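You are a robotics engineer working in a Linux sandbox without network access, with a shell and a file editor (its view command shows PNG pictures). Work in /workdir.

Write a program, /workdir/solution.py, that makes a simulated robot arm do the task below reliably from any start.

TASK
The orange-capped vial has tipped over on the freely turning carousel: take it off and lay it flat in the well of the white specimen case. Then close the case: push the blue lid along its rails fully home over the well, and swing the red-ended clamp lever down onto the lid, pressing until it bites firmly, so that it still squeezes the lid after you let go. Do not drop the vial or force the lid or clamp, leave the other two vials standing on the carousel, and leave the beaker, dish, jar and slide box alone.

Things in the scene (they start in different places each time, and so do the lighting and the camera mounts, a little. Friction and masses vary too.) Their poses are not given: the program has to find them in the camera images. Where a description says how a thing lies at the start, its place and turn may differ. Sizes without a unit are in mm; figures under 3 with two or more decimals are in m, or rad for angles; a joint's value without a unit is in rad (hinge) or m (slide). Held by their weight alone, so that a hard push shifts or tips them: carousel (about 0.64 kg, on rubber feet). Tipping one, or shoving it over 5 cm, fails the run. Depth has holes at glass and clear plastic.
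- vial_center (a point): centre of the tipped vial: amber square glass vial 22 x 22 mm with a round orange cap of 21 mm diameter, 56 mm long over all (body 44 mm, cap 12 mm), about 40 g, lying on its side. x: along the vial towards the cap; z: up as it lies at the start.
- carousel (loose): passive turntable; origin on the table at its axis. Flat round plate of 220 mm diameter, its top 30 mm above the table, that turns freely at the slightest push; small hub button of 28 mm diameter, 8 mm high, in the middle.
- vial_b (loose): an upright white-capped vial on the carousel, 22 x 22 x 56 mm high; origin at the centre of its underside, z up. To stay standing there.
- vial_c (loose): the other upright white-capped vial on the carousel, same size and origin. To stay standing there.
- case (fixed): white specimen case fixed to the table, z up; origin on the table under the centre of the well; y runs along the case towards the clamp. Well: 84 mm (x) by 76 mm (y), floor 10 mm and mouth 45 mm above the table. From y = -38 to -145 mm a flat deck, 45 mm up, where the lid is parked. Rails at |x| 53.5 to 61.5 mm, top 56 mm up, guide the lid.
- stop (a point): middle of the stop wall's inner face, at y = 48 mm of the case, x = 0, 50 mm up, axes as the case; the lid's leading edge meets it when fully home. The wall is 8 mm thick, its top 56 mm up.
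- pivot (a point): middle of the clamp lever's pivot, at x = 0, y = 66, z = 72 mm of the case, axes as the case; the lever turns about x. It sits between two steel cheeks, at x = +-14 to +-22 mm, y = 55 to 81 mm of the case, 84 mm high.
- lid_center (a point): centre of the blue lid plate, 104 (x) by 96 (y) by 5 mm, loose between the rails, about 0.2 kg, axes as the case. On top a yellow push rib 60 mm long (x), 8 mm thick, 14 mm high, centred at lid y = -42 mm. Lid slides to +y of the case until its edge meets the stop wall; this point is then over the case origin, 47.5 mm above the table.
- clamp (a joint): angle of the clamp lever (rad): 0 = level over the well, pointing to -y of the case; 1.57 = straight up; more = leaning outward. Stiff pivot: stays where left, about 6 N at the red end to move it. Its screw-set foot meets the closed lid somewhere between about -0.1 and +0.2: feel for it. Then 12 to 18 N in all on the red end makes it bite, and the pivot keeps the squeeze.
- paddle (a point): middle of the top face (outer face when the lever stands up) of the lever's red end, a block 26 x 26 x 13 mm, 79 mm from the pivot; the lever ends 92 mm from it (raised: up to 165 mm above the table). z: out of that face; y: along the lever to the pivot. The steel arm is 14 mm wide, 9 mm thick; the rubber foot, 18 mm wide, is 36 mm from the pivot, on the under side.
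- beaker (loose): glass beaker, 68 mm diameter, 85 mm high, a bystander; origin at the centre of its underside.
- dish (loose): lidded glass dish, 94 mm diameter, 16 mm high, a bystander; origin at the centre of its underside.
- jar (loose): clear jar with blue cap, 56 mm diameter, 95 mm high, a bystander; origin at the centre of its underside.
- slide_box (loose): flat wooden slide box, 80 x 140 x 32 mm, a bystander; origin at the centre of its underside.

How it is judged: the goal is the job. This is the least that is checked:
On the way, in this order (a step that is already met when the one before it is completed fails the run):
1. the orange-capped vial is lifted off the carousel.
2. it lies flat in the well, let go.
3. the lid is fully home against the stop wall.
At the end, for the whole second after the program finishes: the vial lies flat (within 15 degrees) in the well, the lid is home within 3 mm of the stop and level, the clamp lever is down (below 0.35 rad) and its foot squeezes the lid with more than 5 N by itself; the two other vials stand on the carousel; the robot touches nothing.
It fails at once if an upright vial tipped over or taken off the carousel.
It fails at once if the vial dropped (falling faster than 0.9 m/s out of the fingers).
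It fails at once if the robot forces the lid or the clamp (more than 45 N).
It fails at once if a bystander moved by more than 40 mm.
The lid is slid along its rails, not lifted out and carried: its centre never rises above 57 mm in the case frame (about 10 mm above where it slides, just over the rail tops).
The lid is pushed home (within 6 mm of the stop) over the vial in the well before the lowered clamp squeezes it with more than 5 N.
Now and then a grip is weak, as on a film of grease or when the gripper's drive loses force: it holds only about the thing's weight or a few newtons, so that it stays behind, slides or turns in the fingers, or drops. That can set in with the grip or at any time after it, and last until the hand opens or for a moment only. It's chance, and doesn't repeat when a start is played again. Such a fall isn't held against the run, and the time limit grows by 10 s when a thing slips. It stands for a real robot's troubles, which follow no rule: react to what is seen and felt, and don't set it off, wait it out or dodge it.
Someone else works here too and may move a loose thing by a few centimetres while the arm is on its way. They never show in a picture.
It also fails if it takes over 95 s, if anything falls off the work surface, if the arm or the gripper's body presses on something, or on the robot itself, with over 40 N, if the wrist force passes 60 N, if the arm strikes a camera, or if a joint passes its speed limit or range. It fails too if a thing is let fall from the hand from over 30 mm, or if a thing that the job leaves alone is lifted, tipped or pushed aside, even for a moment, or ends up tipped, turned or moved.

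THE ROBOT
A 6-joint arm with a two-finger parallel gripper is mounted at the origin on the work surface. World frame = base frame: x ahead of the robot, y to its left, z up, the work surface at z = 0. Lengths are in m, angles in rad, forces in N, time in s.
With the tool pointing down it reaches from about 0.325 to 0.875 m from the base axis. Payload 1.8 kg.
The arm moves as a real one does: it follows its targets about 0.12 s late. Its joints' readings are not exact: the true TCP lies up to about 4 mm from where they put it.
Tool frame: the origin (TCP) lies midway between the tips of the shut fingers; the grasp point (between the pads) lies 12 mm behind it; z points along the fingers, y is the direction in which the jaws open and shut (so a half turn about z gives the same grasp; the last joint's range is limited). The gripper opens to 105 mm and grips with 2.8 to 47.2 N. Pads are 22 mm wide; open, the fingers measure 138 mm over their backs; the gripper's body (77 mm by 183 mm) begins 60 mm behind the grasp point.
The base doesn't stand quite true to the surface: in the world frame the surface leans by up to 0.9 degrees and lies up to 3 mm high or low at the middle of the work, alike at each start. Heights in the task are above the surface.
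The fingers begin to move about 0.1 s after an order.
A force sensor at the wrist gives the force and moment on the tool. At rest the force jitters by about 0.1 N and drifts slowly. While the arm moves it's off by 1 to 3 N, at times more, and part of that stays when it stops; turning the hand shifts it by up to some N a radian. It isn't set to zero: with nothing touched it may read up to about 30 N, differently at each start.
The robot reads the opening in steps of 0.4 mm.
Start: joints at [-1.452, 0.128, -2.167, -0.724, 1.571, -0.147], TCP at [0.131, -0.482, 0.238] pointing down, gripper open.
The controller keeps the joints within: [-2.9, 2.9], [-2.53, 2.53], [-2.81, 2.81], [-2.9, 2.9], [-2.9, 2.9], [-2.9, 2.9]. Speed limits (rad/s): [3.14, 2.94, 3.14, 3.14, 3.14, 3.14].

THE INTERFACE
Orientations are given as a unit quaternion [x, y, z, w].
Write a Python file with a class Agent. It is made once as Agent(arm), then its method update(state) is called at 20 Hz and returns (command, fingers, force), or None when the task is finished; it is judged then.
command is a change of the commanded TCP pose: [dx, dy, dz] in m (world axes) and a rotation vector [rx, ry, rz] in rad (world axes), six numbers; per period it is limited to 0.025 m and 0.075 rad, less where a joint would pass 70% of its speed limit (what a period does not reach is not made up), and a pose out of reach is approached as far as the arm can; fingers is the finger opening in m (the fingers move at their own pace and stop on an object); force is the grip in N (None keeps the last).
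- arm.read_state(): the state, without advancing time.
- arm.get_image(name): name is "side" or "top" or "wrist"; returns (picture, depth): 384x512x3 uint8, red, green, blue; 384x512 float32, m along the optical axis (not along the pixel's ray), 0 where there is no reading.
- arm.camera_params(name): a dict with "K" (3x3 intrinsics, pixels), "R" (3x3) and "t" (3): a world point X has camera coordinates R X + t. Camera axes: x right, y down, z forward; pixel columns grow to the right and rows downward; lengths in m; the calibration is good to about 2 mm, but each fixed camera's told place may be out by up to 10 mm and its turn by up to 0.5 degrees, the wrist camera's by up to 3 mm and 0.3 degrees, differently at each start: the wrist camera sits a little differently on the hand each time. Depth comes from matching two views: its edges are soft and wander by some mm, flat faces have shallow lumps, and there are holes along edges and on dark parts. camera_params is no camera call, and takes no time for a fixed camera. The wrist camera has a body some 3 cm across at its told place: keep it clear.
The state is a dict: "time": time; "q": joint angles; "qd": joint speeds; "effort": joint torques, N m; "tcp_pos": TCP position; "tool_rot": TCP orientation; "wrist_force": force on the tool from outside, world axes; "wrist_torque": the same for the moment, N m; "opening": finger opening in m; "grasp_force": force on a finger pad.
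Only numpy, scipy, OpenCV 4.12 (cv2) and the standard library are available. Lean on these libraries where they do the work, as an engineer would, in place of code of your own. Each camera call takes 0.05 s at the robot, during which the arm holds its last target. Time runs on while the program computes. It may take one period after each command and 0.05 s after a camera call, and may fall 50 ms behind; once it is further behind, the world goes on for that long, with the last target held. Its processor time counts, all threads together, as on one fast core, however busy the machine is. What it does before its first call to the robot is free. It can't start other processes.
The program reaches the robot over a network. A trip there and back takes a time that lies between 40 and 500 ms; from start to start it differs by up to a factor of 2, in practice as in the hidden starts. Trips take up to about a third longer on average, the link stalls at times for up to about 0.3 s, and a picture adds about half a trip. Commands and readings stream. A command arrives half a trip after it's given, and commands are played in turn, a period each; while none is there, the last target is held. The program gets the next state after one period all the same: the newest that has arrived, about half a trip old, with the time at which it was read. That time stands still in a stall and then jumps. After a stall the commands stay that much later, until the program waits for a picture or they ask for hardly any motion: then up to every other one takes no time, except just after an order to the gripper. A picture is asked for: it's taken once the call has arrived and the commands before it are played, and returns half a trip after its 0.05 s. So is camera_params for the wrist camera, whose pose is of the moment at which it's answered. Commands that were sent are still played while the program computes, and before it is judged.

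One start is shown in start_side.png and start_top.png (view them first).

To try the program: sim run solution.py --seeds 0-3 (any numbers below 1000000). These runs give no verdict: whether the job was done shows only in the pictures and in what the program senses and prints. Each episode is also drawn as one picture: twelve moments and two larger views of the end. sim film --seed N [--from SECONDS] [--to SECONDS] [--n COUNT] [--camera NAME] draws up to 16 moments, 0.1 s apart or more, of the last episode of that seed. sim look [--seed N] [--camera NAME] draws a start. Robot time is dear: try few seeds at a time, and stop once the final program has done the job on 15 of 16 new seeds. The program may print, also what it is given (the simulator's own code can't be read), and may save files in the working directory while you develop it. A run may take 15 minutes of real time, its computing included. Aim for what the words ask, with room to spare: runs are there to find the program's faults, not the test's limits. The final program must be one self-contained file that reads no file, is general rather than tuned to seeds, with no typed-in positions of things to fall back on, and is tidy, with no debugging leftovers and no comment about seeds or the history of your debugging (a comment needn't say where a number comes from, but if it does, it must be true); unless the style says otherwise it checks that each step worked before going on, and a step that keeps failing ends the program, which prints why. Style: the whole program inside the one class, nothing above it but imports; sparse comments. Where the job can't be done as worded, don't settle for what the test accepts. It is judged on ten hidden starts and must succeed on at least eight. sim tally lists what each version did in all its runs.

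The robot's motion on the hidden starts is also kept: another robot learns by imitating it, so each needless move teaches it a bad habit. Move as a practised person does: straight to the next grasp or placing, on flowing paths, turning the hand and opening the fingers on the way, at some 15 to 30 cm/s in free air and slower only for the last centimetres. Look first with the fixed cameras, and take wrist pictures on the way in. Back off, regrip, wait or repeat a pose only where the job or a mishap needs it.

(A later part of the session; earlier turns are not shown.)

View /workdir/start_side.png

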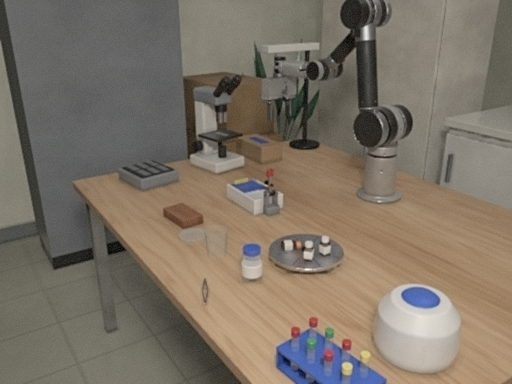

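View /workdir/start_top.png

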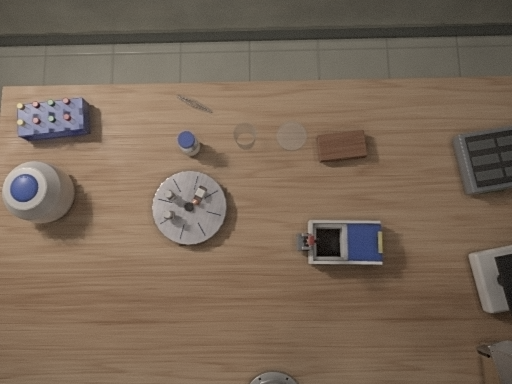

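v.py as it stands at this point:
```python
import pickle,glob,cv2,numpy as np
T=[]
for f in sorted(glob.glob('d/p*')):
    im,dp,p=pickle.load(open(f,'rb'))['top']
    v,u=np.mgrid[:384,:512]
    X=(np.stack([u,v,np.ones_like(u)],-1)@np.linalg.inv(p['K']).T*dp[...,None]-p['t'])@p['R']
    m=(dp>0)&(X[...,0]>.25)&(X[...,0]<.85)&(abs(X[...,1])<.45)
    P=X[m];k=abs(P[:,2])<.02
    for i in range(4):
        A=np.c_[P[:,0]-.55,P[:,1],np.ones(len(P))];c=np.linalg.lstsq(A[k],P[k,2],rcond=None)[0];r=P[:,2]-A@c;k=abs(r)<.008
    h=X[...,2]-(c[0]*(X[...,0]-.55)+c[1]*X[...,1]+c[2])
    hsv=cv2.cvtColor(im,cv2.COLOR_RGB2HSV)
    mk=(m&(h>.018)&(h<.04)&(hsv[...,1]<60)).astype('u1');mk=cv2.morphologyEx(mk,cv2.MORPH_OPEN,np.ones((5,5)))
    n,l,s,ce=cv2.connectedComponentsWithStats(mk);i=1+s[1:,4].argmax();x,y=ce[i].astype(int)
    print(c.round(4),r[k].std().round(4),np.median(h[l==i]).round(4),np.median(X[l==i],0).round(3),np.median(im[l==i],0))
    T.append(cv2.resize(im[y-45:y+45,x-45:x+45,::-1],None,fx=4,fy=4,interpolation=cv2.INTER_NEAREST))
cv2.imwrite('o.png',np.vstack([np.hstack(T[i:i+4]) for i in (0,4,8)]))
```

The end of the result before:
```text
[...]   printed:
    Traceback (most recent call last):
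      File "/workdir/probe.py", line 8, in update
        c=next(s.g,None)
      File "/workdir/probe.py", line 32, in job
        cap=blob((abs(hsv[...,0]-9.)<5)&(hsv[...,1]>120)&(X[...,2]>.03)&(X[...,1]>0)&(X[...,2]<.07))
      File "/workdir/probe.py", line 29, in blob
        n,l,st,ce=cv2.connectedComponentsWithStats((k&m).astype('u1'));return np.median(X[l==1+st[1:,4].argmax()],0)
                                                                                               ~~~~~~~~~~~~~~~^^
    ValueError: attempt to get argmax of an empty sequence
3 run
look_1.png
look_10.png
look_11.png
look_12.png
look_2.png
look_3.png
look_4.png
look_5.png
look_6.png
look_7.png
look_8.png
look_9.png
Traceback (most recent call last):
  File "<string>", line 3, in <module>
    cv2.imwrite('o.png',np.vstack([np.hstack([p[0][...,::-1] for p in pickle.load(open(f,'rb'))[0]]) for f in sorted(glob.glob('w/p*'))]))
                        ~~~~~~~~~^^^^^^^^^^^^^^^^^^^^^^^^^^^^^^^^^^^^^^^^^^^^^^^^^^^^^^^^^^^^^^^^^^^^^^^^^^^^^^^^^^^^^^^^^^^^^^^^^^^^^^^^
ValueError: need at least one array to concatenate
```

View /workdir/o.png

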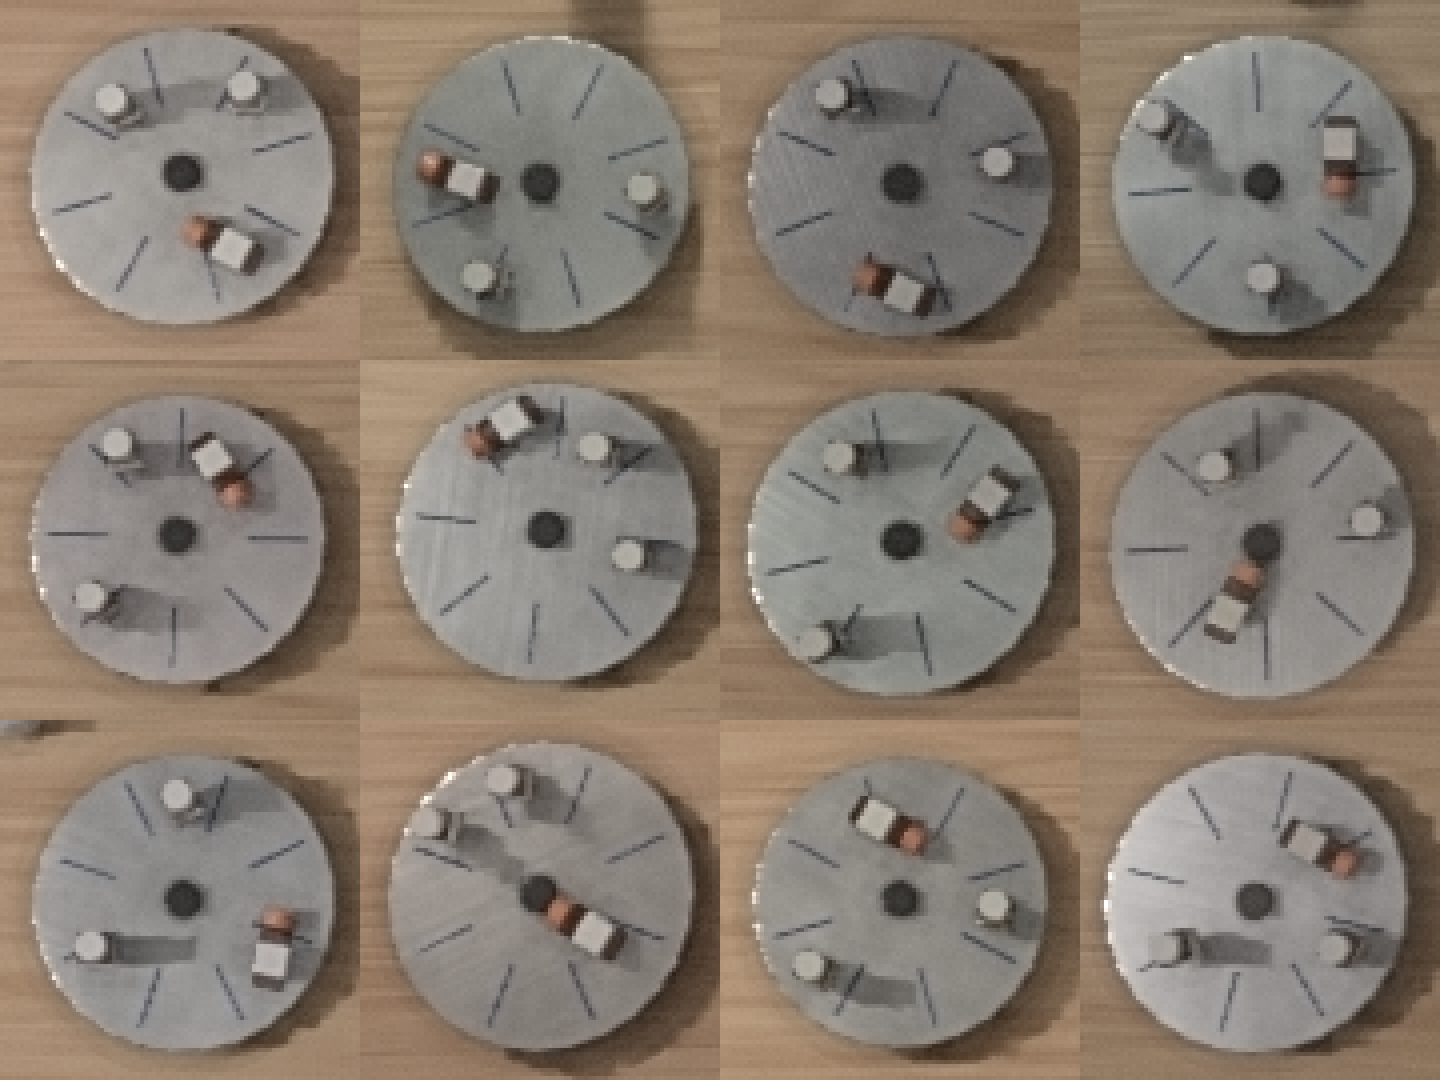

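```bash
cd /workdir; cat > v.py <<'E'
import pickle,glob,cv2,numpy as np
for f in sorted(glob.glob('d/p*')):
    im,dp,p=pickle.load(open(f,'rb'))['top']
    v,u=np.mgrid[:384,:512]
    X=(np.stack([u,v,np.ones_like(u)],-1)@np.linalg.inv(p['K']).T*dp[...,None]-p['t'])@p['R']
    m=(dp>0)&(X[...,0]>.25)&(X[...,0]<.75)&(abs(X[...,1])<.45);hsv=cv2.cvtColor(im,cv2.COLOR_RGB2HSV)
    def blob(k):
        n,l,st,ce=cv2.connectedComponentsWithStats((k&m).astype('u1'))
        if n<2: return None
        k=l==1+st[1:,4].argmax();return np.median(X[k],0).round(3),k.sum(),np.median(hsv[k],0),np.median(im[k],0)
    print(blob((abs(hsv[...,0]-113.)<10)&(hsv[...,1]>80))[1:],blob((abs(hsv[...,0]-9.)<5)&(hsv[...,1]>90)&(X[...,2]>.035)&(X[...,1]>0.03)&(X[...,2]<.07)),np.median(hsv[m],0))
E
python3 v.py
```

```text
(np.int64(1068), array([113., 109., 123.]), array([ 71.,  83., 123.])) (array([0.572, 0.173, 0.057]), np.int64(11), array([ 10.,  97., 138.]), array([138., 102.,  84.])) [ 14.  82. 154.]
(np.int64(995), array([112., 131., 119.]), array([ 58.,  75., 119.])) (array([0.559, 0.388, 0.042]), np.int64(9), array([ 10.,  97., 116.]), array([116.,  88.,  74.])) [ 16.  82. 146.]
(np.int64(1037), array([114., 119.,  89.]), array([48., 56., 89.])) (array([0.41 , 0.22 , 0.049]), np.int64(16), array([  9. ,  96. , 125.5]), array([125.5,  93.5,  79. ])) [ 15.  85. 131.]
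(np.int64(1033), array([113., 130., 105.]), array([ 51.,  64., 105.])) (array([0.541, 0.207, 0.045]), np.int64(9), array([  8.,  93., 110.]), array([110.,  81.,  70.])) [ 16.  77. 126.]
(np.int64(1000), array([112., 119., 107.]), array([ 57.,  71., 107.])) (array([0.633, 0.109, 0.04 ]), np.int64(9), array([  8.,  99., 141.]), array([141., 102.,  88.])) [ 14.  84. 143.]
(np.int64(979), array([113., 121.,  96.]), array([50., 61., 96.])) (array([0.508, 0.317, 0.055]), np.int64(9), array([  9.,  96., 119.]), array([119.,  88.,  74.])) [ 16.  81. 147.]
(np.int64(970), array([113., 121.,  85.]), array([45., 55., 85.])) (array([0.469, 0.207, 0.053]), np.int64(12), array([ 10. ,  97.5, 121. ]), array([121. ,  89.5,  74. ])) [ 15.  83. 133.]
(np.int64(827), array([115.,  88., 100.]), array([ 65.,  71., 100.])) (array([0.417, 0.173, 0.051]), np.int64(3), array([ 10.,  92., 128.]), array([128.,  97.,  82.])) [ 14.  81. 138.]
(np.int64(1105), array([113., 129., 116.]), array([ 59.,  72., 116.])) (array([0.546, 0.074, 0.051]), np.int64(9), array([  9.,  94., 114.]), array([114.,  85.,  73.])) [ 14.  83. 148.]
(np.int64(983), array([113., 114., 103.]), array([ 57.,  67., 103.])) (array([0.384, 0.308, 0.053]), np.int64(27), array([  9., 100., 146.]), array([146., 105.,  90.])) [ 14.  87. 148.]
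(np.int64(1004), array([112., 129., 119.]), array([ 60.,  75., 119.])) (array([0.634, 0.152, 0.041]), np.int64(23), array([  9.,  96., 137.]), array([137., 102.,  88.])) [ 14.  88. 152.]
(np.int64(952), array([113., 120.,  99.]), array([52., 63., 99.])) (array([0.467, 0.294, 0.041]), np.int64(5), array([  8.,  91., 129.]), array([129.,  95.,  83.])) [ 15.  86. 131.]
(np.int64(994), array([113., 111., 111.]), array([ 62.,  74., 111.])) (array([0.493, 0.326, 0.041]), np.int64(2), array([ 9.5, 94. , 81.5]), array([81.5, 61. , 51.5])) [ 15.  81. 133.]
(np.int64(994), array([113., 126., 126.]), array([ 64.,  79., 126.])) (array([0.522, 0.235, 0.057]), np.int64(10), array([ 10. ,  93.5, 163.5]), array([163.5, 123.5, 103.5])) [ 15.  80. 139.]
```

```bash
cd /workdir; sed -i 's/cap=blob(.*/cap=blob((abs(hsv[...,0]-8.)<4)\&(hsv[...,1]>70)\&(X[...,2]>.03)\&(X[...,1]>0.05)\&(X[...,2]<.07))/' probe.py; sim run probe.py --seeds 0-2; python3 -c "
import pickle,glob,cv2,numpy as np
cv2.imwrite('o.png',np.vstack([np.hstack([p[0][...,::-1] for p in pickle.load(open(f,'rb'))[0]]) for f in sorted(glob.glob('w/p*'))]))"; ls pics
```

View /workdir/o.png

```text
seed 0: ran (14.2 s)
  peaks (forces smoothed over 0.04 s; joint_speed as a share of its limit): {'wrist_N': 1.42, 'joint_speed': 0.42}
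  printed:
    [ 0.43209221 -0.25326794  0.05461629] [ 0.45628528 -0.1722065   0.01694898] [0.56943263 0.17637363 0.05237399]
    3.6833 4.0833 4.3167 [ 0.5694  0.1764  0.12   -1.    ] [0.5457 0.1387 0.1228] [0.545  0.1386 0.1224] 0.040175999999999996
    8.0167 8.425 8.6583 [ 0.4534 -0.1818  0.13   -1.8608] [ 0.4299 -0.2198  0.1328] [ 0.4291 -0.2192  0.1322] 0.021948
    9.5583 10.0167 10.2417 [ 0.4448 -0.2105  0.085  -1.8608] [ 0.4199 -0.2478  0.0882] [ 0.4199 -0.2478  0.0882] 0.000372
    12.1417 12.55 12.7833 [ 0.4849 -0.0764  0.2    -1.8608] [ 0.4605 -0.1147  0.2038] [ 0.4603 -0.1146  0.2032] 0.000372
seed 1: ran (13.77 s)
  peaks (forces smoothed over 0.04 s; joint_speed as a share of its limit): {'wrist_N': 1.2, 'joint_speed': 0.48}
  printed:
    [ 0.61282962 -0.24055996  0.0437948 ] [ 0.58821883 -0.14673356  0.0064666 ] [0.56122968 0.38597096 0.04354328]
    3.65 4.0167 4.2167 [ 0.5612  0.386   0.12   -1.    ] [0.4942 0.2483 0.1268] [0.4936 0.2481 0.1264] 0.040175999999999996
    7.9083 8.2667 8.4667 [ 0.5908 -0.1564  0.13   -1.3143] [ 0.5234 -0.2943  0.1365] [ 0.523  -0.2941  0.1361] 0.021948
    9.3667 9.725 9.9167 [ 0.5984 -0.1854  0.085  -1.3143] [ 0.5302 -0.323   0.0909] [ 0.5302 -0.3231  0.0909] 0.000372
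    11.825 12.175 12.375 [ 0.5628 -0.05    0.2    -1.3143] [ 0.4949 -0.1886  0.2068] [ 0.4949 -0.188   0.2066] 0.000372
seed 2: ran (14.48 s)
  peaks (forces smoothed over 0.04 s; joint_speed as a share of its limit): {'wrist_N': 1.31, 'joint_speed': 0.54}
  printed:
    [ 0.40775586 -0.22049246  0.0497643 ] [ 0.42708719 -0.13449948  0.01289462] [0.41027313 0.22250304 0.04936796]
    3.7167 4.1583 4.425 [ 0.4103  0.2225  0.12   -1.    ] [0.4011 0.1956 0.1223] [0.4001 0.1953 0.1217] 0.040175999999999996
    8.125 8.5667 8.825 [ 0.4249 -0.1443  0.13   -1.7919] [ 0.4151 -0.1715  0.1316] [ 0.4144 -0.1711  0.1313] 0.021948
    9.725 10.175 10.4417 [ 0.4183 -0.1735  0.085  -1.7919] [ 0.4076 -0.2006  0.0874] [ 0.4076 -0.2006  0.0874] 0.000372
    12.3417 12.8 13.0583 [ 0.449  -0.0369  0.2    -1.7919] [ 0.4388 -0.0647  0.2028] [ 0.4386 -0.0646  0.2024] 0.000372
seed 0 drawn, picture: /workdir/pics/film_20_0.png
seed 1 drawn, picture: /workdir/pics/film_20_1.png
seed 2 drawn, picture: /workdir/pics/film_20_2.png
3 run
film_20_0.png
film_20_1.png
film_20_2.png
look_1.png
look_10.png
look_11.png
look_12.png
look_2.png
look_3.png
look_4.png
look_5.png
look_6.png
look_7.png
look_8.png
look_9.png
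```

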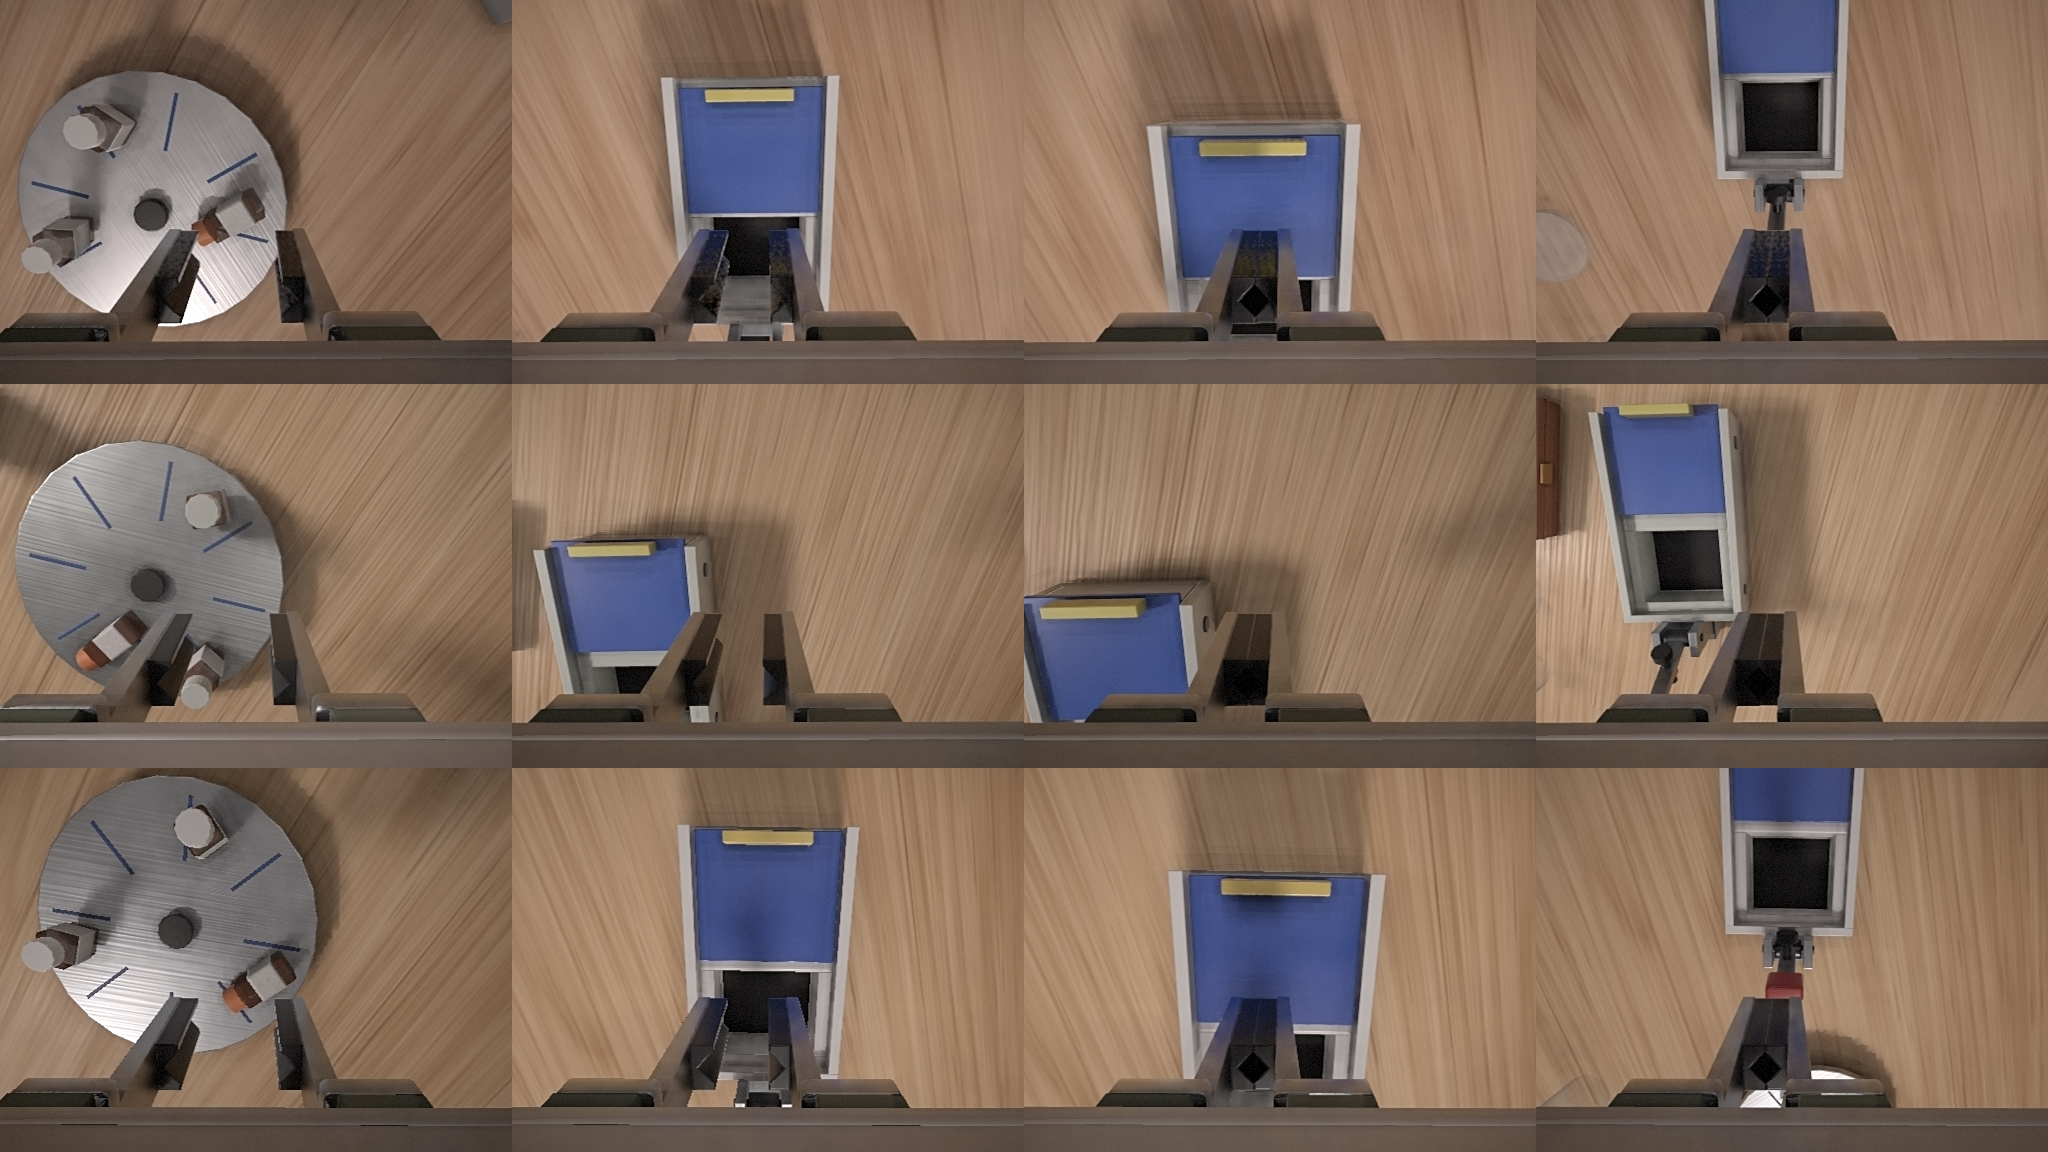

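```bash
cd /workdir; sim film --seed 2 --from 8 --to 13 --n 4; python3 -c "
import pickle,glob,cv2,numpy as np
P=[pickle.load(open(f,'rb'))[0] for f in sorted(glob.glob('w/p*'))]
r=lambda x:cv2.resize(x,None,fx=4,fy=4,interpolation=cv2.INTER_CUBIC)
def H(p):
    im,dp,c=p[:3];v,u=np.mgrid[:384,:512]
    X=(np.stack([u,v,np.ones_like(u)],-1)@np.linalg.inv(c['K']).T*dp[...,None]-c['t'])@c['R']
    h=cv2.applyColorMap(np.clip((X[...,2]-.02)/.05*255,0,255).astype('u1'),cv2.COLORMAP_TURBO);h[dp==0]=0;return h
s=np.s_[160:280,190:320]
cv2.imwrite('o.png',np.vstack([np.hstack([r(P[0][0][0][s][...,::-1]),r(H(P[0][0])[s])]),np.hstack([r(P[2][0][0][s][...,::-1]),r(H(P[2][0])[s])])]))
for s in pickle.load(open(sorted(glob.glob('w/p*'))[0],'rb'))[1][64:125]: print(round(s[0]['time'],3),s[1][:3].round(4),s[0]['tcp_pos'].round(4),s[0]['wrist_force'].round(1))
"
```

View /workdir/o.png

View /workdir/pics/film_20_2.png

```text
picture: /workdir/pics/part_0_2.png
3.483 [0.5694 0.1764 0.1213] [0.5489 0.1391 0.1774] [  1.2   7.9 -11.6]
3.542 [0.5694 0.1764 0.1202] [0.5487 0.1391 0.1662] [  1.6   6.8 -12.8]
3.592 [0.5694 0.1764 0.12  ] [0.5485 0.139  0.1564] [  0.8   7.5 -11.7]
3.633 [0.5694 0.1764 0.12  ] [0.5482 0.139  0.1486] [  0.4   7.  -13.2]
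3.683 [0.5694 0.1764 0.12  ] [0.5478 0.139  0.1402] [  1.2   6.9 -11.8]
4.367 [0.5694 0.1764 0.1202] [0.545  0.1386 0.1224] [  1.2   7.3 -11.7]
4.417 [0.5694 0.1764 0.1214] [0.5449 0.1386 0.1224] [  1.2   7.3 -11.6]
4.467 [0.5694 0.1764 0.1244] [0.5449 0.1386 0.1223] [  1.1   7.2 -11.8]
4.517 [0.5694 0.1764 0.1293] [0.5449 0.1386 0.1223] [  1.1   7.2 -11.8]
4.575 [0.5694 0.1764 0.1362] [0.5449 0.1386 0.1223] [  1.2   7.2 -11.7]
4.617 [0.5694 0.1764 0.1448] [0.5448 0.1388 0.1223] [  1.1   7.1 -11.7]
4.667 [0.5694 0.1764 0.1546] [0.5447 0.1391 0.1223] [  1.1   6.9 -11.9]
4.708 [0.5694 0.1764 0.165 ] [0.5447 0.1393 0.1223] [  1.   7. -12.]
4.767 [0.5694 0.1764 0.1754] [0.545  0.1394 0.1238] [  0.9   6.6 -12. ]
4.825 [0.5694 0.1764 0.1852] [0.5438 0.1393 0.1261] [  1.5   7.1 -12.8]
4.875 [0.5694 0.1764 0.1938] [0.5416 0.139  0.1293] [  1.3   6.6 -12.6]
4.917 [0.5694 0.1764 0.2007] [0.5403 0.1388 0.1339] [  1.2   7.  -12.6]
4.967 [0.5694 0.1764 0.2056] [0.5399 0.1388 0.1419] [  1.3   7.  -12.1]
5.025 [0.5694 0.1764 0.2086] [0.5404 0.1389 0.1537] [  1.6   6.9 -12.5]
5.075 [0.5694 0.1764 0.2098] [0.541  0.1389 0.1647] [  1.2   6.5 -13. ]
5.125 [0.5694 0.1764 0.21  ] [0.5415 0.139  0.1757] [ -0.4   6.9 -12.4]
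5.167 [0.5694 0.1763 0.21  ] [0.5418 0.139  0.1844] [  0.5   5.6 -12.6]
5.225 [0.5693 0.176  0.21  ] [0.5422 0.1391 0.1952] [  2.    6.2 -11.2]
5.275 [0.569  0.1751 0.21  ] [0.5425 0.1391 0.2025] [  1.1   6.4 -11.2]
5.325 [0.5685 0.1734 0.21  ] [0.5426 0.1391 0.2077] [  0.9   7.1 -11.7]
5.367 [0.5676 0.1708 0.21  ] [0.5428 0.1392 0.2104] [  1.    7.1 -11. ]
5.417 [0.5664 0.1671 0.21  ] [0.543  0.1392 0.2119] [  1.    7.3 -11.6]
5.467 [0.5648 0.1623 0.21  ] [0.5432 0.1392 0.2121] [  1.    7.  -11.9]
5.517 [0.5629 0.1562 0.21  ] [0.5433 0.1392 0.2123] [  1.    6.9 -11.7]
5.567 [0.5605 0.1489 0.21  ] [0.5433 0.1392 0.2123] [  1.1   6.8 -11.6]
5.617 [0.5577 0.1403 0.21  ] [0.5433 0.1392 0.2122] [  1.    7.1 -11.6]
5.667 [0.5545 0.1305 0.21  ] [0.5433 0.1391 0.2123] [  1.2   7.8 -11.9]
5.717 [0.551  0.1195 0.21  ] [0.5437 0.1375 0.2131] [  1.8   7.3 -11.3]
5.775 [0.5471 0.1075 0.21  ] [0.5429 0.1331 0.2134] [  1.8   7.2 -11.1]
5.808 [0.5428 0.0944 0.21  ] [0.5414 0.1295 0.213 ] [  2.2   7.6 -11.1]
5.867 [0.5383 0.0804 0.21  ] [0.538  0.1215 0.2121] [  1.7   6.8 -12. ]
5.917 [0.5335 0.0657 0.21  ] [0.5355 0.1134 0.2122] [  2.3   7.3 -11. ]
5.967 [0.5285 0.0504 0.21  ] [0.5328 0.1042 0.2126] [  3.3   7.6 -10.2]
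6.017 [0.5234 0.0345 0.21  ] [0.5298 0.094  0.2128] [  2.2   7.9 -11. ]
6.067 [0.5182 0.0184 0.21  ] [0.5263 0.0829 0.213 ] [  2.3   8.5 -11. ]
6.125 [0.5129 0.0021 0.21  ] [0.5219 0.0688 0.2131] [  2.4   8.1 -11.4]
6.158 [ 0.5076 -0.0142  0.21  ] [0.5191 0.0602 0.2131] [  2.    7.6 -11.1]
6.225 [ 0.5023 -0.0304  0.21  ] [0.5132 0.0418 0.2133] [  2.2   6.2 -11.1]
6.258 [ 0.4972 -0.0462  0.21  ] [0.5101 0.032  0.2133] [  1.9   6.4 -11. ]
6.317 [ 0.4922 -0.0616  0.21  ] [0.5044 0.0143 0.2135] [  2.3   6.2 -10.6]
6.375 [ 0.4874 -0.0763  0.21  ] [ 0.4985 -0.0041  0.2136] [  4.4   6.9 -12. ]
6.425 [ 0.4829 -0.0902  0.21  ] [ 0.4933 -0.0202  0.2137] [  3.2   6.9 -12.8]
6.467 [ 0.4787 -0.1033  0.21  ] [ 0.489  -0.0338  0.2138] [  3.5   6.2 -11.7]
6.525 [ 0.4747 -0.1154  0.21  ] [ 0.4829 -0.0527  0.2139] [  3.8   5.3 -11.7]
6.567 [ 0.4712 -0.1263  0.21  ] [ 0.4786 -0.0661  0.214 ] [  3.7   5.2 -12. ]
6.617 [ 0.468  -0.1361  0.21  ] [ 0.4735 -0.082   0.2141] [  5.2   6.7 -11.7]
6.667 [ 0.4652 -0.1447  0.21  ] [ 0.4685 -0.0973  0.2141] [  7.3   5.8 -11.8]
6.717 [ 0.4628 -0.152   0.21  ] [ 0.4637 -0.1121  0.2141] [  7.    5.2 -10.5]
6.767 [ 0.4609 -0.1581  0.21  ] [ 0.4591 -0.1261  0.2141] [  6.2   5.4 -12.1]
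6.817 [ 0.4593 -0.1629  0.21  ] [ 0.4548 -0.1392  0.214 ] [  6.8   5.1 -11.9]
6.875 [ 0.4581 -0.1666  0.21  ] [ 0.4502 -0.1533  0.214 ] [  7.4   5.  -10.4]
6.917 [ 0.4573 -0.1692  0.21  ] [ 0.447  -0.1623  0.214 ] [  5.6   5.5 -10.8]
6.967 [ 0.4567 -0.1709  0.21  ] [ 0.4434 -0.172   0.214 ] [  7.    5.1 -11.4]
7.025 [ 0.4564 -0.1718  0.21  ] [ 0.4395 -0.1817  0.214 ] [  7.2   4.6 -11.4]
7.075 [ 0.4563 -0.1722  0.21  ] [ 0.4366 -0.1886  0.214 ] [  7.1   5.  -11. ]
7.117 [ 0.4563 -0.1722  0.21  ] [ 0.4345 -0.1934  0.214 ] [  6.9   5.5 -11.1]
```

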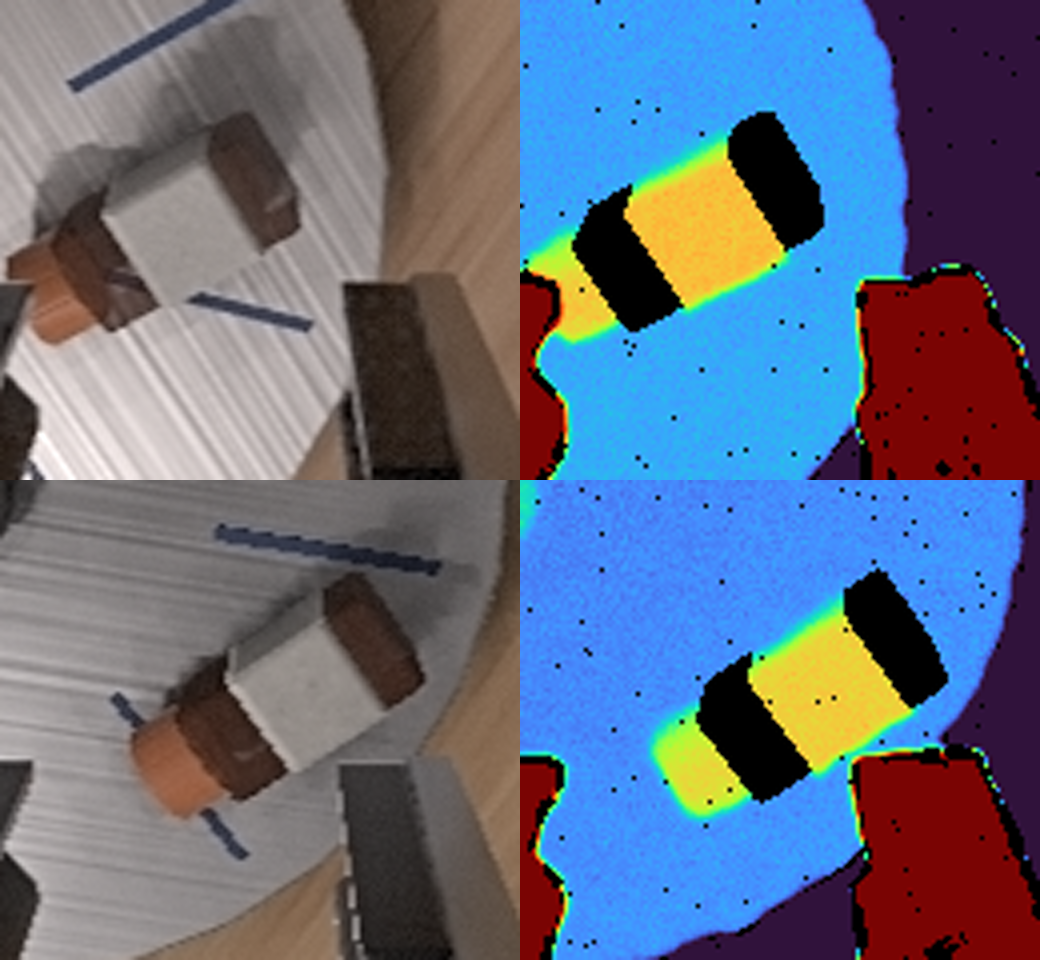

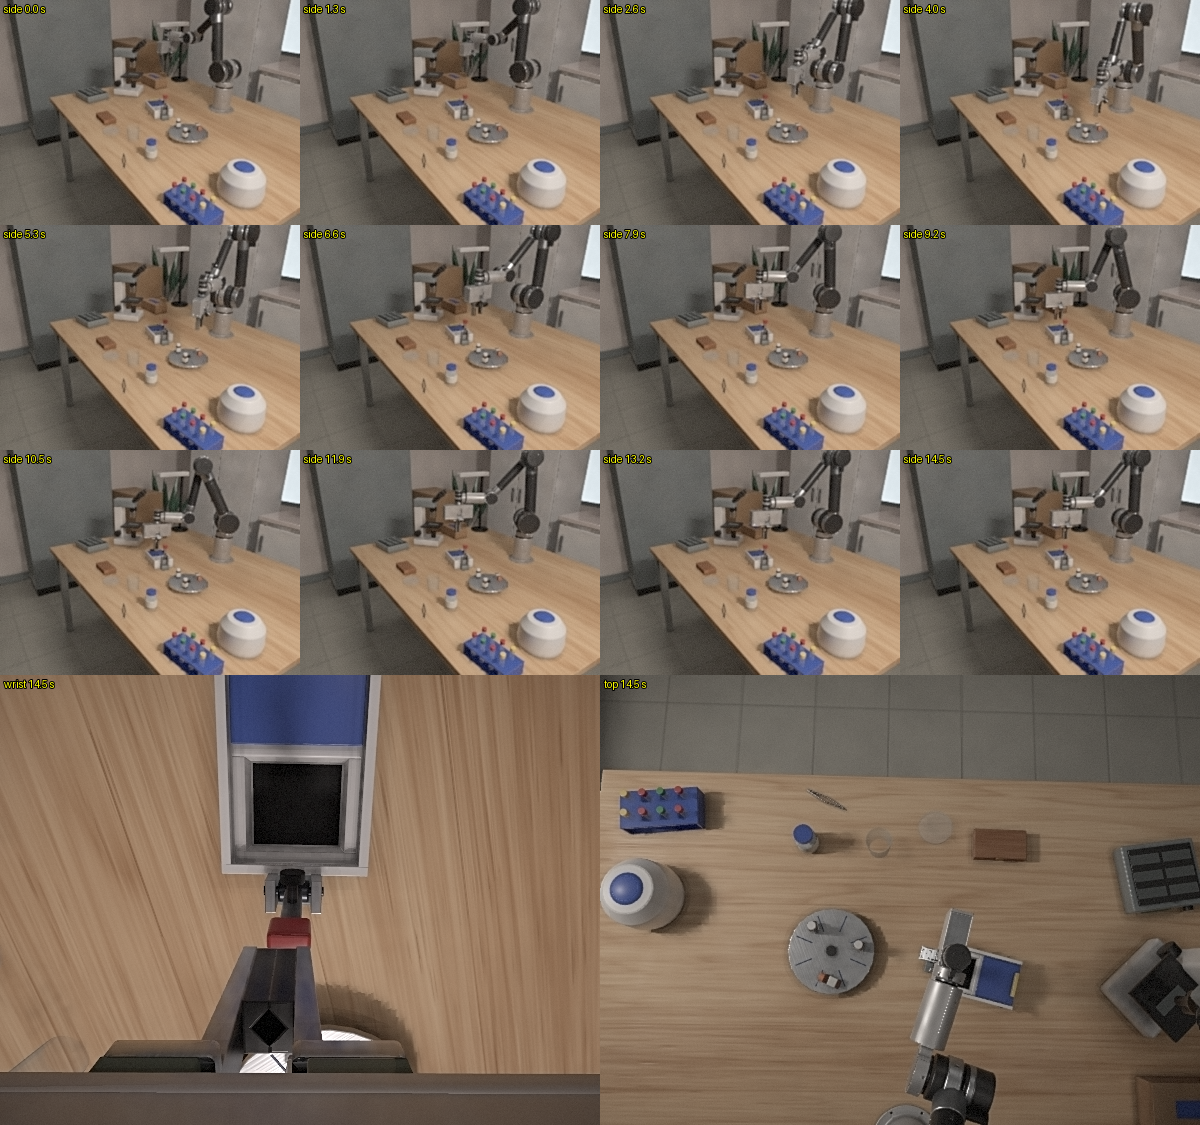

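```bash
cd /workdir; cat > per.py <<'E'
import cv2
import numpy as np
from scipy.optimize import least_squares
from scipy.spatial.transform import Rotation


class Agent:
    # ---- geometry

    @staticmethod
    def frame(origin, yaw, normal=(0.0, 0.0, 1.0)):
        z = np.asarray(normal) / np.linalg.norm(normal)
        y = np.cross(z, [np.cos(yaw), np.sin(yaw), 0.0])
        y /= np.linalg.norm(y)
        return np.column_stack([np.cross(y, z), y, z]), np.asarray(origin, float)

    @staticmethod
    def to_world(frame, points):
        return np.asarray(points) @ frame[0].T + frame[1]

    @staticmethod
    def to_local(frame, points):
        return (np.asarray(points) - frame[1]) @ frame[0]

    # ---- pictures

    def make_view(self, image, depth, K, R, eye):
        v, u = np.indices(depth.shape, dtype=np.float32)
        rays = np.dstack([u, v, np.ones_like(u)]) @ (np.linalg.inv(K).T @ R).astype(np.float32)
        red, green, blue = cv2.split(np.log(cv2.GaussianBlur(image.astype(np.float32), (3, 3), 0.6) + 8))
        return dict(K=K, R=R, eye=eye, rays=rays, depth=depth, valid=depth > 0,
                    xyz=rays * depth[..., None] + eye.astype(np.float32),
                    light=(red + green + blue) / 3, warm=red - blue, ruddy=red - 2 * green + blue)

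    @staticmethod
    def project(view, points):
        p = (points - view["eye"]) @ (view["K"] @ view["R"]).T
        return p[..., :2] / p[..., 2:]

    @staticmethod
    def sample(picture, pixels, mode=cv2.INTER_LINEAR):
        grid = pixels.reshape(-1, pixels.shape[-2], 2).astype(np.float32)
        return cv2.remap(picture, grid, None, mode, borderMode=cv2.BORDER_REPLICATE).reshape(pixels.shape[:-1])

    @staticmethod
    def on_level(view, mask, z):
        rays = view["rays"][mask]
        return view["eye"] + rays * (z - view["eye"][2]) / rays[:, 2:]

    @staticmethod
    def blobs(mask, least):
        count, labels, stats, _ = cv2.connectedComponentsWithStats(mask.astype(np.uint8))
        order = 1 + np.argsort(-stats[1:, cv2.CC_STAT_AREA])
        return [labels == i for i in order[:8] if stats[i, cv2.CC_STAT_AREA] >= least]

    @staticmethod
    def in_reach(view):
        x, y = view["xyz"][..., 0], view["xyz"][..., 1]
        return view["valid"] & (x > 0.2) & (x * x + y * y < 0.87 ** 2) & (np.abs(view["xyz"][..., 2] - 0.08) < 0.11)

    def fit_table(self, view):
        points = view["xyz"][::4, ::4][self.in_reach(view)[::4, ::4]]
        terms = np.column_stack([points[:, :2], np.ones(len(points))])
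        plane = np.array([0.0, 0.0, np.percentile(points[:, 2], 25)])
        for band in (0.012, 0.007, 0.005):
            near = np.abs(terms @ plane - points[:, 2]) < band
            plane = np.linalg.lstsq(terms[near], points[near, 2], rcond=None)[0]
        return plane

    @staticmethod
    def level(plane, p):
        return p[..., 0] * plane[0] + p[..., 1] * plane[1] + plane[2]

    def find_case(self, view, plane):
        height = view["xyz"][..., 2] - self.level(plane, view["xyz"])
        reach = self.in_reach(view)
        dark = view["light"] < np.median(view["light"][reach]) - 0.65
        dark = cv2.morphologyEx(dark.astype(np.uint8), cv2.MORPH_OPEN, np.ones((7, 7), np.uint8))
        for lid in self.blobs(reach & (view["warm"] < -0.2) & (np.abs(height - 0.05) < 0.02), 400):
            base = self.level(plane, np.median(view["xyz"][lid], axis=0))
            lid = self.on_level(view, lid, base + 0.05).mean(axis=0)
            for well in self.blobs(dark * (np.abs(self.on_level(view, np.ones_like(reach), base + 0.028)
                                                  - lid).max(axis=1) < 0.16).reshape(dark.shape), 200):
                well = self.on_level(view, well, base + 0.028).mean(axis=0)
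                dx, dy = (well - lid)[:2]
                if 0.06 < np.hypot(dx, dy) < 0.13:
                    return self.frame([well[0], well[1], self.level(plane, well)], np.arctan2(-dx, dy))
        raise RuntimeError("the case is not in the top picture")

    def find_lever(self, view, case):
        angles = np.arange(-0.3, 2.4, 0.02)
        block = np.stack(np.meshgrid([-0.009, 0, 0.009], [0.07, 0.079, 0.088], [-0.004, 0.004]), -1).reshape(-1, 3)
        points = np.array([self.on_lever(a, block) for a in angles])
        red = self.sample(view["ruddy"], self.project(view, self.to_world(case, points))).mean(axis=1)
        return (angles[red.argmax()], red.max())

    @staticmethod
    def on_lever(angle, points):
        """Case coordinates of points given as (across, out from the pivot, out of the top face)."""
        c, s = np.cos(angle), np.sin(angle)
        return np.asarray(points) @ np.array([[1, 0, 0], [0, -c, s], [0, s, c]]) + [0, 0.066, 0.072]

    def refine_case(self, view, case):
        plane = self.fit_table(view)
        normal = [-plane[0], -plane[1], 1]
        place = lambda p: self.frame([p[0], p[1], self.level(plane, p)], p[2], normal)
        # Edges as (start, end, direction in which the channel rises, channel).
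        edges = [((0, -38, 45), (28, -38, 45), (0, -1, 0), "light"),
                 ((0, -38, 45), (-28, -38, 45), (0, -1, 0), "light")]
        for s in (-1, 1):
            edges += [((61.5 * s, -140, 56), (61.5 * s, 20, 56), (s, 0, 0), "warm"),
                      ((55.5 * s, -145, 56), (59.5 * s, -145, 56), (0, -1, 0), "warm")]
        points = np.vstack([np.linspace(a, b, 10) for a, b, _, _ in edges]) / 1000
        across = np.repeat([e[2] for e in edges], 10, axis=0).astype(float)
        by_light = np.repeat([e[3] == "light" for e in edges], 10)

        def rise(spots):
            pixels = self.project(view, spots)
            return np.where(by_light, 0.3 * self.sample(view["light"], pixels),
                            self.sample(view["warm"], pixels).clip(0.0))

        def score(shifts, p):
            frame = place(p)
            ahead, behind = (rise(self.to_world(frame, points + shifts + k * across)) for k in (0.0015, -0.0015))
            return (ahead - behind).clip(0, 0.3)

        guess = np.array([case[1][0], case[1][1], np.arctan2(case[0][1, 0], case[0][0, 0])])
        shifts = np.stack(np.meshgrid(*[np.arange(-0.034, 0.035, 0.002)] * 2, [0.0]), -1).reshape(-1, 1, 3)
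        tries = [guess + [0, 0, turn] for turn in np.arange(-0.06, 0.061, 0.02)]
        scores = np.array([score(shifts, p).sum(axis=1) for p in tries])
        i, j = np.unravel_index(scores.argmax(), scores.shape)
        guess = np.r_[self.to_world(place(tries[i]), shifts[j, 0])[:2], tries[i][2]]

        steps = np.linspace(-0.003, 0.003, 25)
        response = score(steps[:, None, None] * across, guess)
        seen = response.max(axis=0) > 0.1
        weight = (response - 0.6 * response.max(axis=0)).clip(0) + 1e-9
        found = self.to_world(place(guess), points + (steps @ weight / weight.sum(axis=0))[:, None] * across)
        misfit = lambda p: ((self.to_local(place(p), found) - points) * across).sum(axis=1)[seen]
        fit = least_squares(misfit, guess, loss="soft_l1", f_scale=0.0005, x_scale=[1, 1, 10])
        self.dbg = (seen.reshape(-1,10).sum(1), ((self.to_local(place(fit.x), found) - points) * across).sum(axis=1).reshape(-1,10).mean(1).round(4)*1000)
        if seen.sum() < 30 or np.median(np.abs(fit.fun)) > 0.0015:
            return None
        return place(fit.x)

    def find_rib(self, view, case):
        yellow = (view["ruddy"] < -0.22) & (view["warm"] > 0.3)
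        spots = self.to_local(case, self.on_level(view, yellow, case[1][2] + 0.059))
        spots = spots[(np.abs(spots[:, 0]) < 0.035) & (np.abs(spots[:, 1] + 0.1) < 0.08)]
        return np.median(spots[:, 1]) if len(spots) > 60 else None

    def vial_match(self, view, centres, axes):
        """How well the cap, glass, label and glass bands show on vials with these centres and axes."""
        x, y = (a.ravel() for a in np.meshgrid(np.arange(-27, 28, 2.0), [-9.5, -5, 0, 5, 9.5]))
        cap, label = x > 16, (x > -18) & (x < 6)
        y = np.where(cap, 0.85 * y, y)
        skin = np.column_stack([x, y, np.where(cap, np.sqrt(10.5 ** 2 - y * y), 11)]) / 1000
        pixels = self.project(view, (skin @ axes.transpose(0, 2, 1))[None] + centres[:, None, None])
        model = np.array([np.select([cap, label], [-0.3, 0.0], -0.85), 1.5 * np.select([cap, label], [0.6, 0.0], 0.4),
                          3 * np.select([cap, label], [0.2, 0.0], 0.1)])
        model -= model.mean(axis=1, keepdims=True)
        dot = power = 0
        for pattern, gain, name in zip(model, (1, 1.5, 3), ("light", "warm", "ruddy")):
            seen = gain * self.sample(view[name], pixels)
            seen -= seen.mean(axis=-1, keepdims=True)
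            dot, power = dot + seen @ pattern, power + (seen * seen).sum(axis=-1)
        return dot / np.sqrt((power + 0.02 * len(x)) * (model * model).sum())

    def find_vial(self, view, near=None):
        """Centre and yaw of the lying vial, or None."""
        orange = self.in_reach(view) & (view["ruddy"] > 0.09) & (view["warm"] > 0.3) & (view["xyz"][..., 2] < 0.09)
        if near is not None:
            orange &= (np.abs(view["xyz"][..., :2] - near[:2]) < 0.11).all(axis=-1)
        pixel = (view["eye"][2] - 0.05) / view["K"][0, 0]
        yaws = np.arange(0, 2 * np.pi, np.pi / 18)
        best = (0.0,)
        for blob in self.blobs(orange, 5e-5 / pixel ** 2):
            if blob.sum() * pixel ** 2 > 1.5e-3:
                continue
            z = np.percentile(view["xyz"][blob][:, 2], 70)
            cap = self.on_level(view, blob, z).mean(axis=0) - [0, 0, 0.009]
            ...
E
cat > v.py <<'E'
import pickle,glob,cv2,numpy as np,time
from per import Agent
A=Agent()
np.set_printoptions(suppress=True,precision=4,linewidth=200)
mk=lambda im,dp,c:A.make_view(im,dp,c['K'],c['R'],-c['R'].T@c['t'])
cs=[];T=[]
for f in sorted(glob.glob('d/p*')):
    d=pickle.load(open(f,'rb'));t=time.time();v=mk(*d['top']);pl=A.fit_table(v);c=A.find_case(v,pl);l=A.find_lever(v,c);cs.append(c)
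    print(c[1],np.arctan2(c[0][1,0],c[0][0,0]).round(3),np.round(l,2),round(time.time()-t,3))
    T.append(np.clip(v['ruddy'][60:330,100:400]*800+60,0,255))
W=[]
for i,f in enumerate(sorted(glob.glob('w/p*'))):
    P=pickle.load(open(f,'rb'))[0]
    W.append(np.clip(mk(*P[0][:3])['ruddy'][60:330,20:320]*800+60,0,255))
    for p in P[1:]:
        v=mk(*p[:3]);t=time.time();c=A.refine_case(v,cs[i]);t=time.time()-t
        if c is None: print(None,A.dbg);continue
        L=A.to_local(c,v['xyz']);k=(abs(L[...,0])<.04)&(abs(L[...,1]+.09)<.025)&v['valid']&(L[...,2]<.07)
        print(i,c[1],np.arctan2(c[0][1,0],c[0][0,0]).round(3),c[0][:,2],A.dbg,A.find_rib(v,c),np.median(L[k][:,2]),round(t,3))
cv2.imwrite('o.png',np.vstack([np.hstack(T[:4]),np.hstack(T[4:8]),np.hstack(W+[T[8]])]).astype('u1'))
E
OMP_NUM_THREADS=1 python3 v.py
```

View /workdir/o.png

```text
[ 0.4549 -0.1685  0.0057] -0.285 [1.76 0.42] 0.066
[ 0.5883 -0.1455 -0.0052] 0.264 [1.96 0.41] 0.041
[ 0.4299 -0.1295  0.0013] -0.248 [1.6  0.36] 0.03
[ 0.5256  0.0054 -0.0031] -0.128 [1.78 0.43] 0.027
[ 0.5274 -0.167  -0.005 ] -0.26 [1.72 0.37] 0.028
[ 0.5678 -0.2228  0.0088] 0.06 [1.9  0.39] 0.027
[ 0.552  -0.148   0.0018] 0.176 [1.4  0.43] 0.027
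[ 0.4244 -0.2087  0.0051] -0.066 [1.86 0.34] 0.026
[ 0.4901 -0.1754  0.0037] -0.156 [1.42 0.42] 0.028
[ 0.4642 -0.2693  0.0068] 0.156 [1.9 0.4] 0.028
[ 0.5569 -0.1129  0.0003] -0.283 [1.64 0.34] 0.028
[ 0.6402 -0.083  -0.0056] -0.216 [1.72 0.35] 0.028
[ 0.4834 -0.0746  0.0012] -0.137 [1.82 0.3 ] 0.027
[ 0.601  -0.0829  0.006 ] -0.193 [1.46 0.31] 0.029
0 [ 0.4451 -0.1646 -0.0012] -0.278 [ 0.0063 -0.0119  0.9999] (array([10, 10, 10, 10,  9, 10]), array([-0.3, -0.3,  0.2,  0.3,  0.2,  0.4])) -0.13264652490007664 0.049844166597574416 0.066
0 [ 0.4474 -0.1668  0.0006] -0.282 [ 0.0034 -0.01    0.9999] (array([ 1,  4,  7, 10,  7, 10]), array([-0.7,  0.6, -0.1, -0.1, -0.1,  0. ])) -0.13164031718923108 0.04984591276051245 0.065
0 [ 0.4473 -0.1625 -0.0034] -0.281 [ 0.0082 -0.0106  0.9999] (array([10, 10, 10,  0, 10,  0]), array([-0. ,  0. ,  0.1,  0.9,  0.1, -1.1])) None 0.04980606337293819 0.066
1 [ 0.5911 -0.1529  0.0001] 0.279 [ 0.0075 -0.0123  0.9999] (array([10,  7,  7,  9,  7, 10]), array([-0.1,  0.5,  0.1,  0.1, -0.1,  0.1])) -0.1450309469938679 0.04951878403357945 0.067
None (array([ 3,  1,  0, 10,  0, 10]), array([ 0.2, -1.4,  5.8, -0.1, -6. , -0.1]))
1 [ 0.5918 -0.1512 -0.0006] 0.282 [ 0.0078 -0.0113  0.9999] (array([10, 10, 10, 10, 10, 10]), array([-0.1, -0.1,  0.1,  0.1, -0.1,  0.1])) -0.1448067820939933 0.04949105228001974 0.061
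2 [ 0.4151 -0.1252 -0.0024] -0.235 [ 0.0102 -0.0102  0.9999] (array([10, 10, 10, 10,  9, 10]), array([-0.5, -0.4,  0.4,  0.5,  0.7,  0.4])) -0.13731990942247602 0.04993484566014517 0.065
2 [ 0.4174 -0.1266 -0.001 ] -0.239 [ 0.0095 -0.0102  0.9999] (array([ 0,  5,  8, 10,  8, 10]), array([ 0.3, -1. , -0.2,  0.2,  0.4,  0.1])) -0.13658535541851297 0.04998493562475455 0.067
2 [ 0.4164 -0.1218 -0.0043] -0.24 [ 0.0131 -0.0098  0.9999] (array([10, 10, 10,  0, 10,  0]), array([ 0. , -0. , -0. , -0.1,  0.1,  1.1])) None 0.050000746018067026 0.063
```

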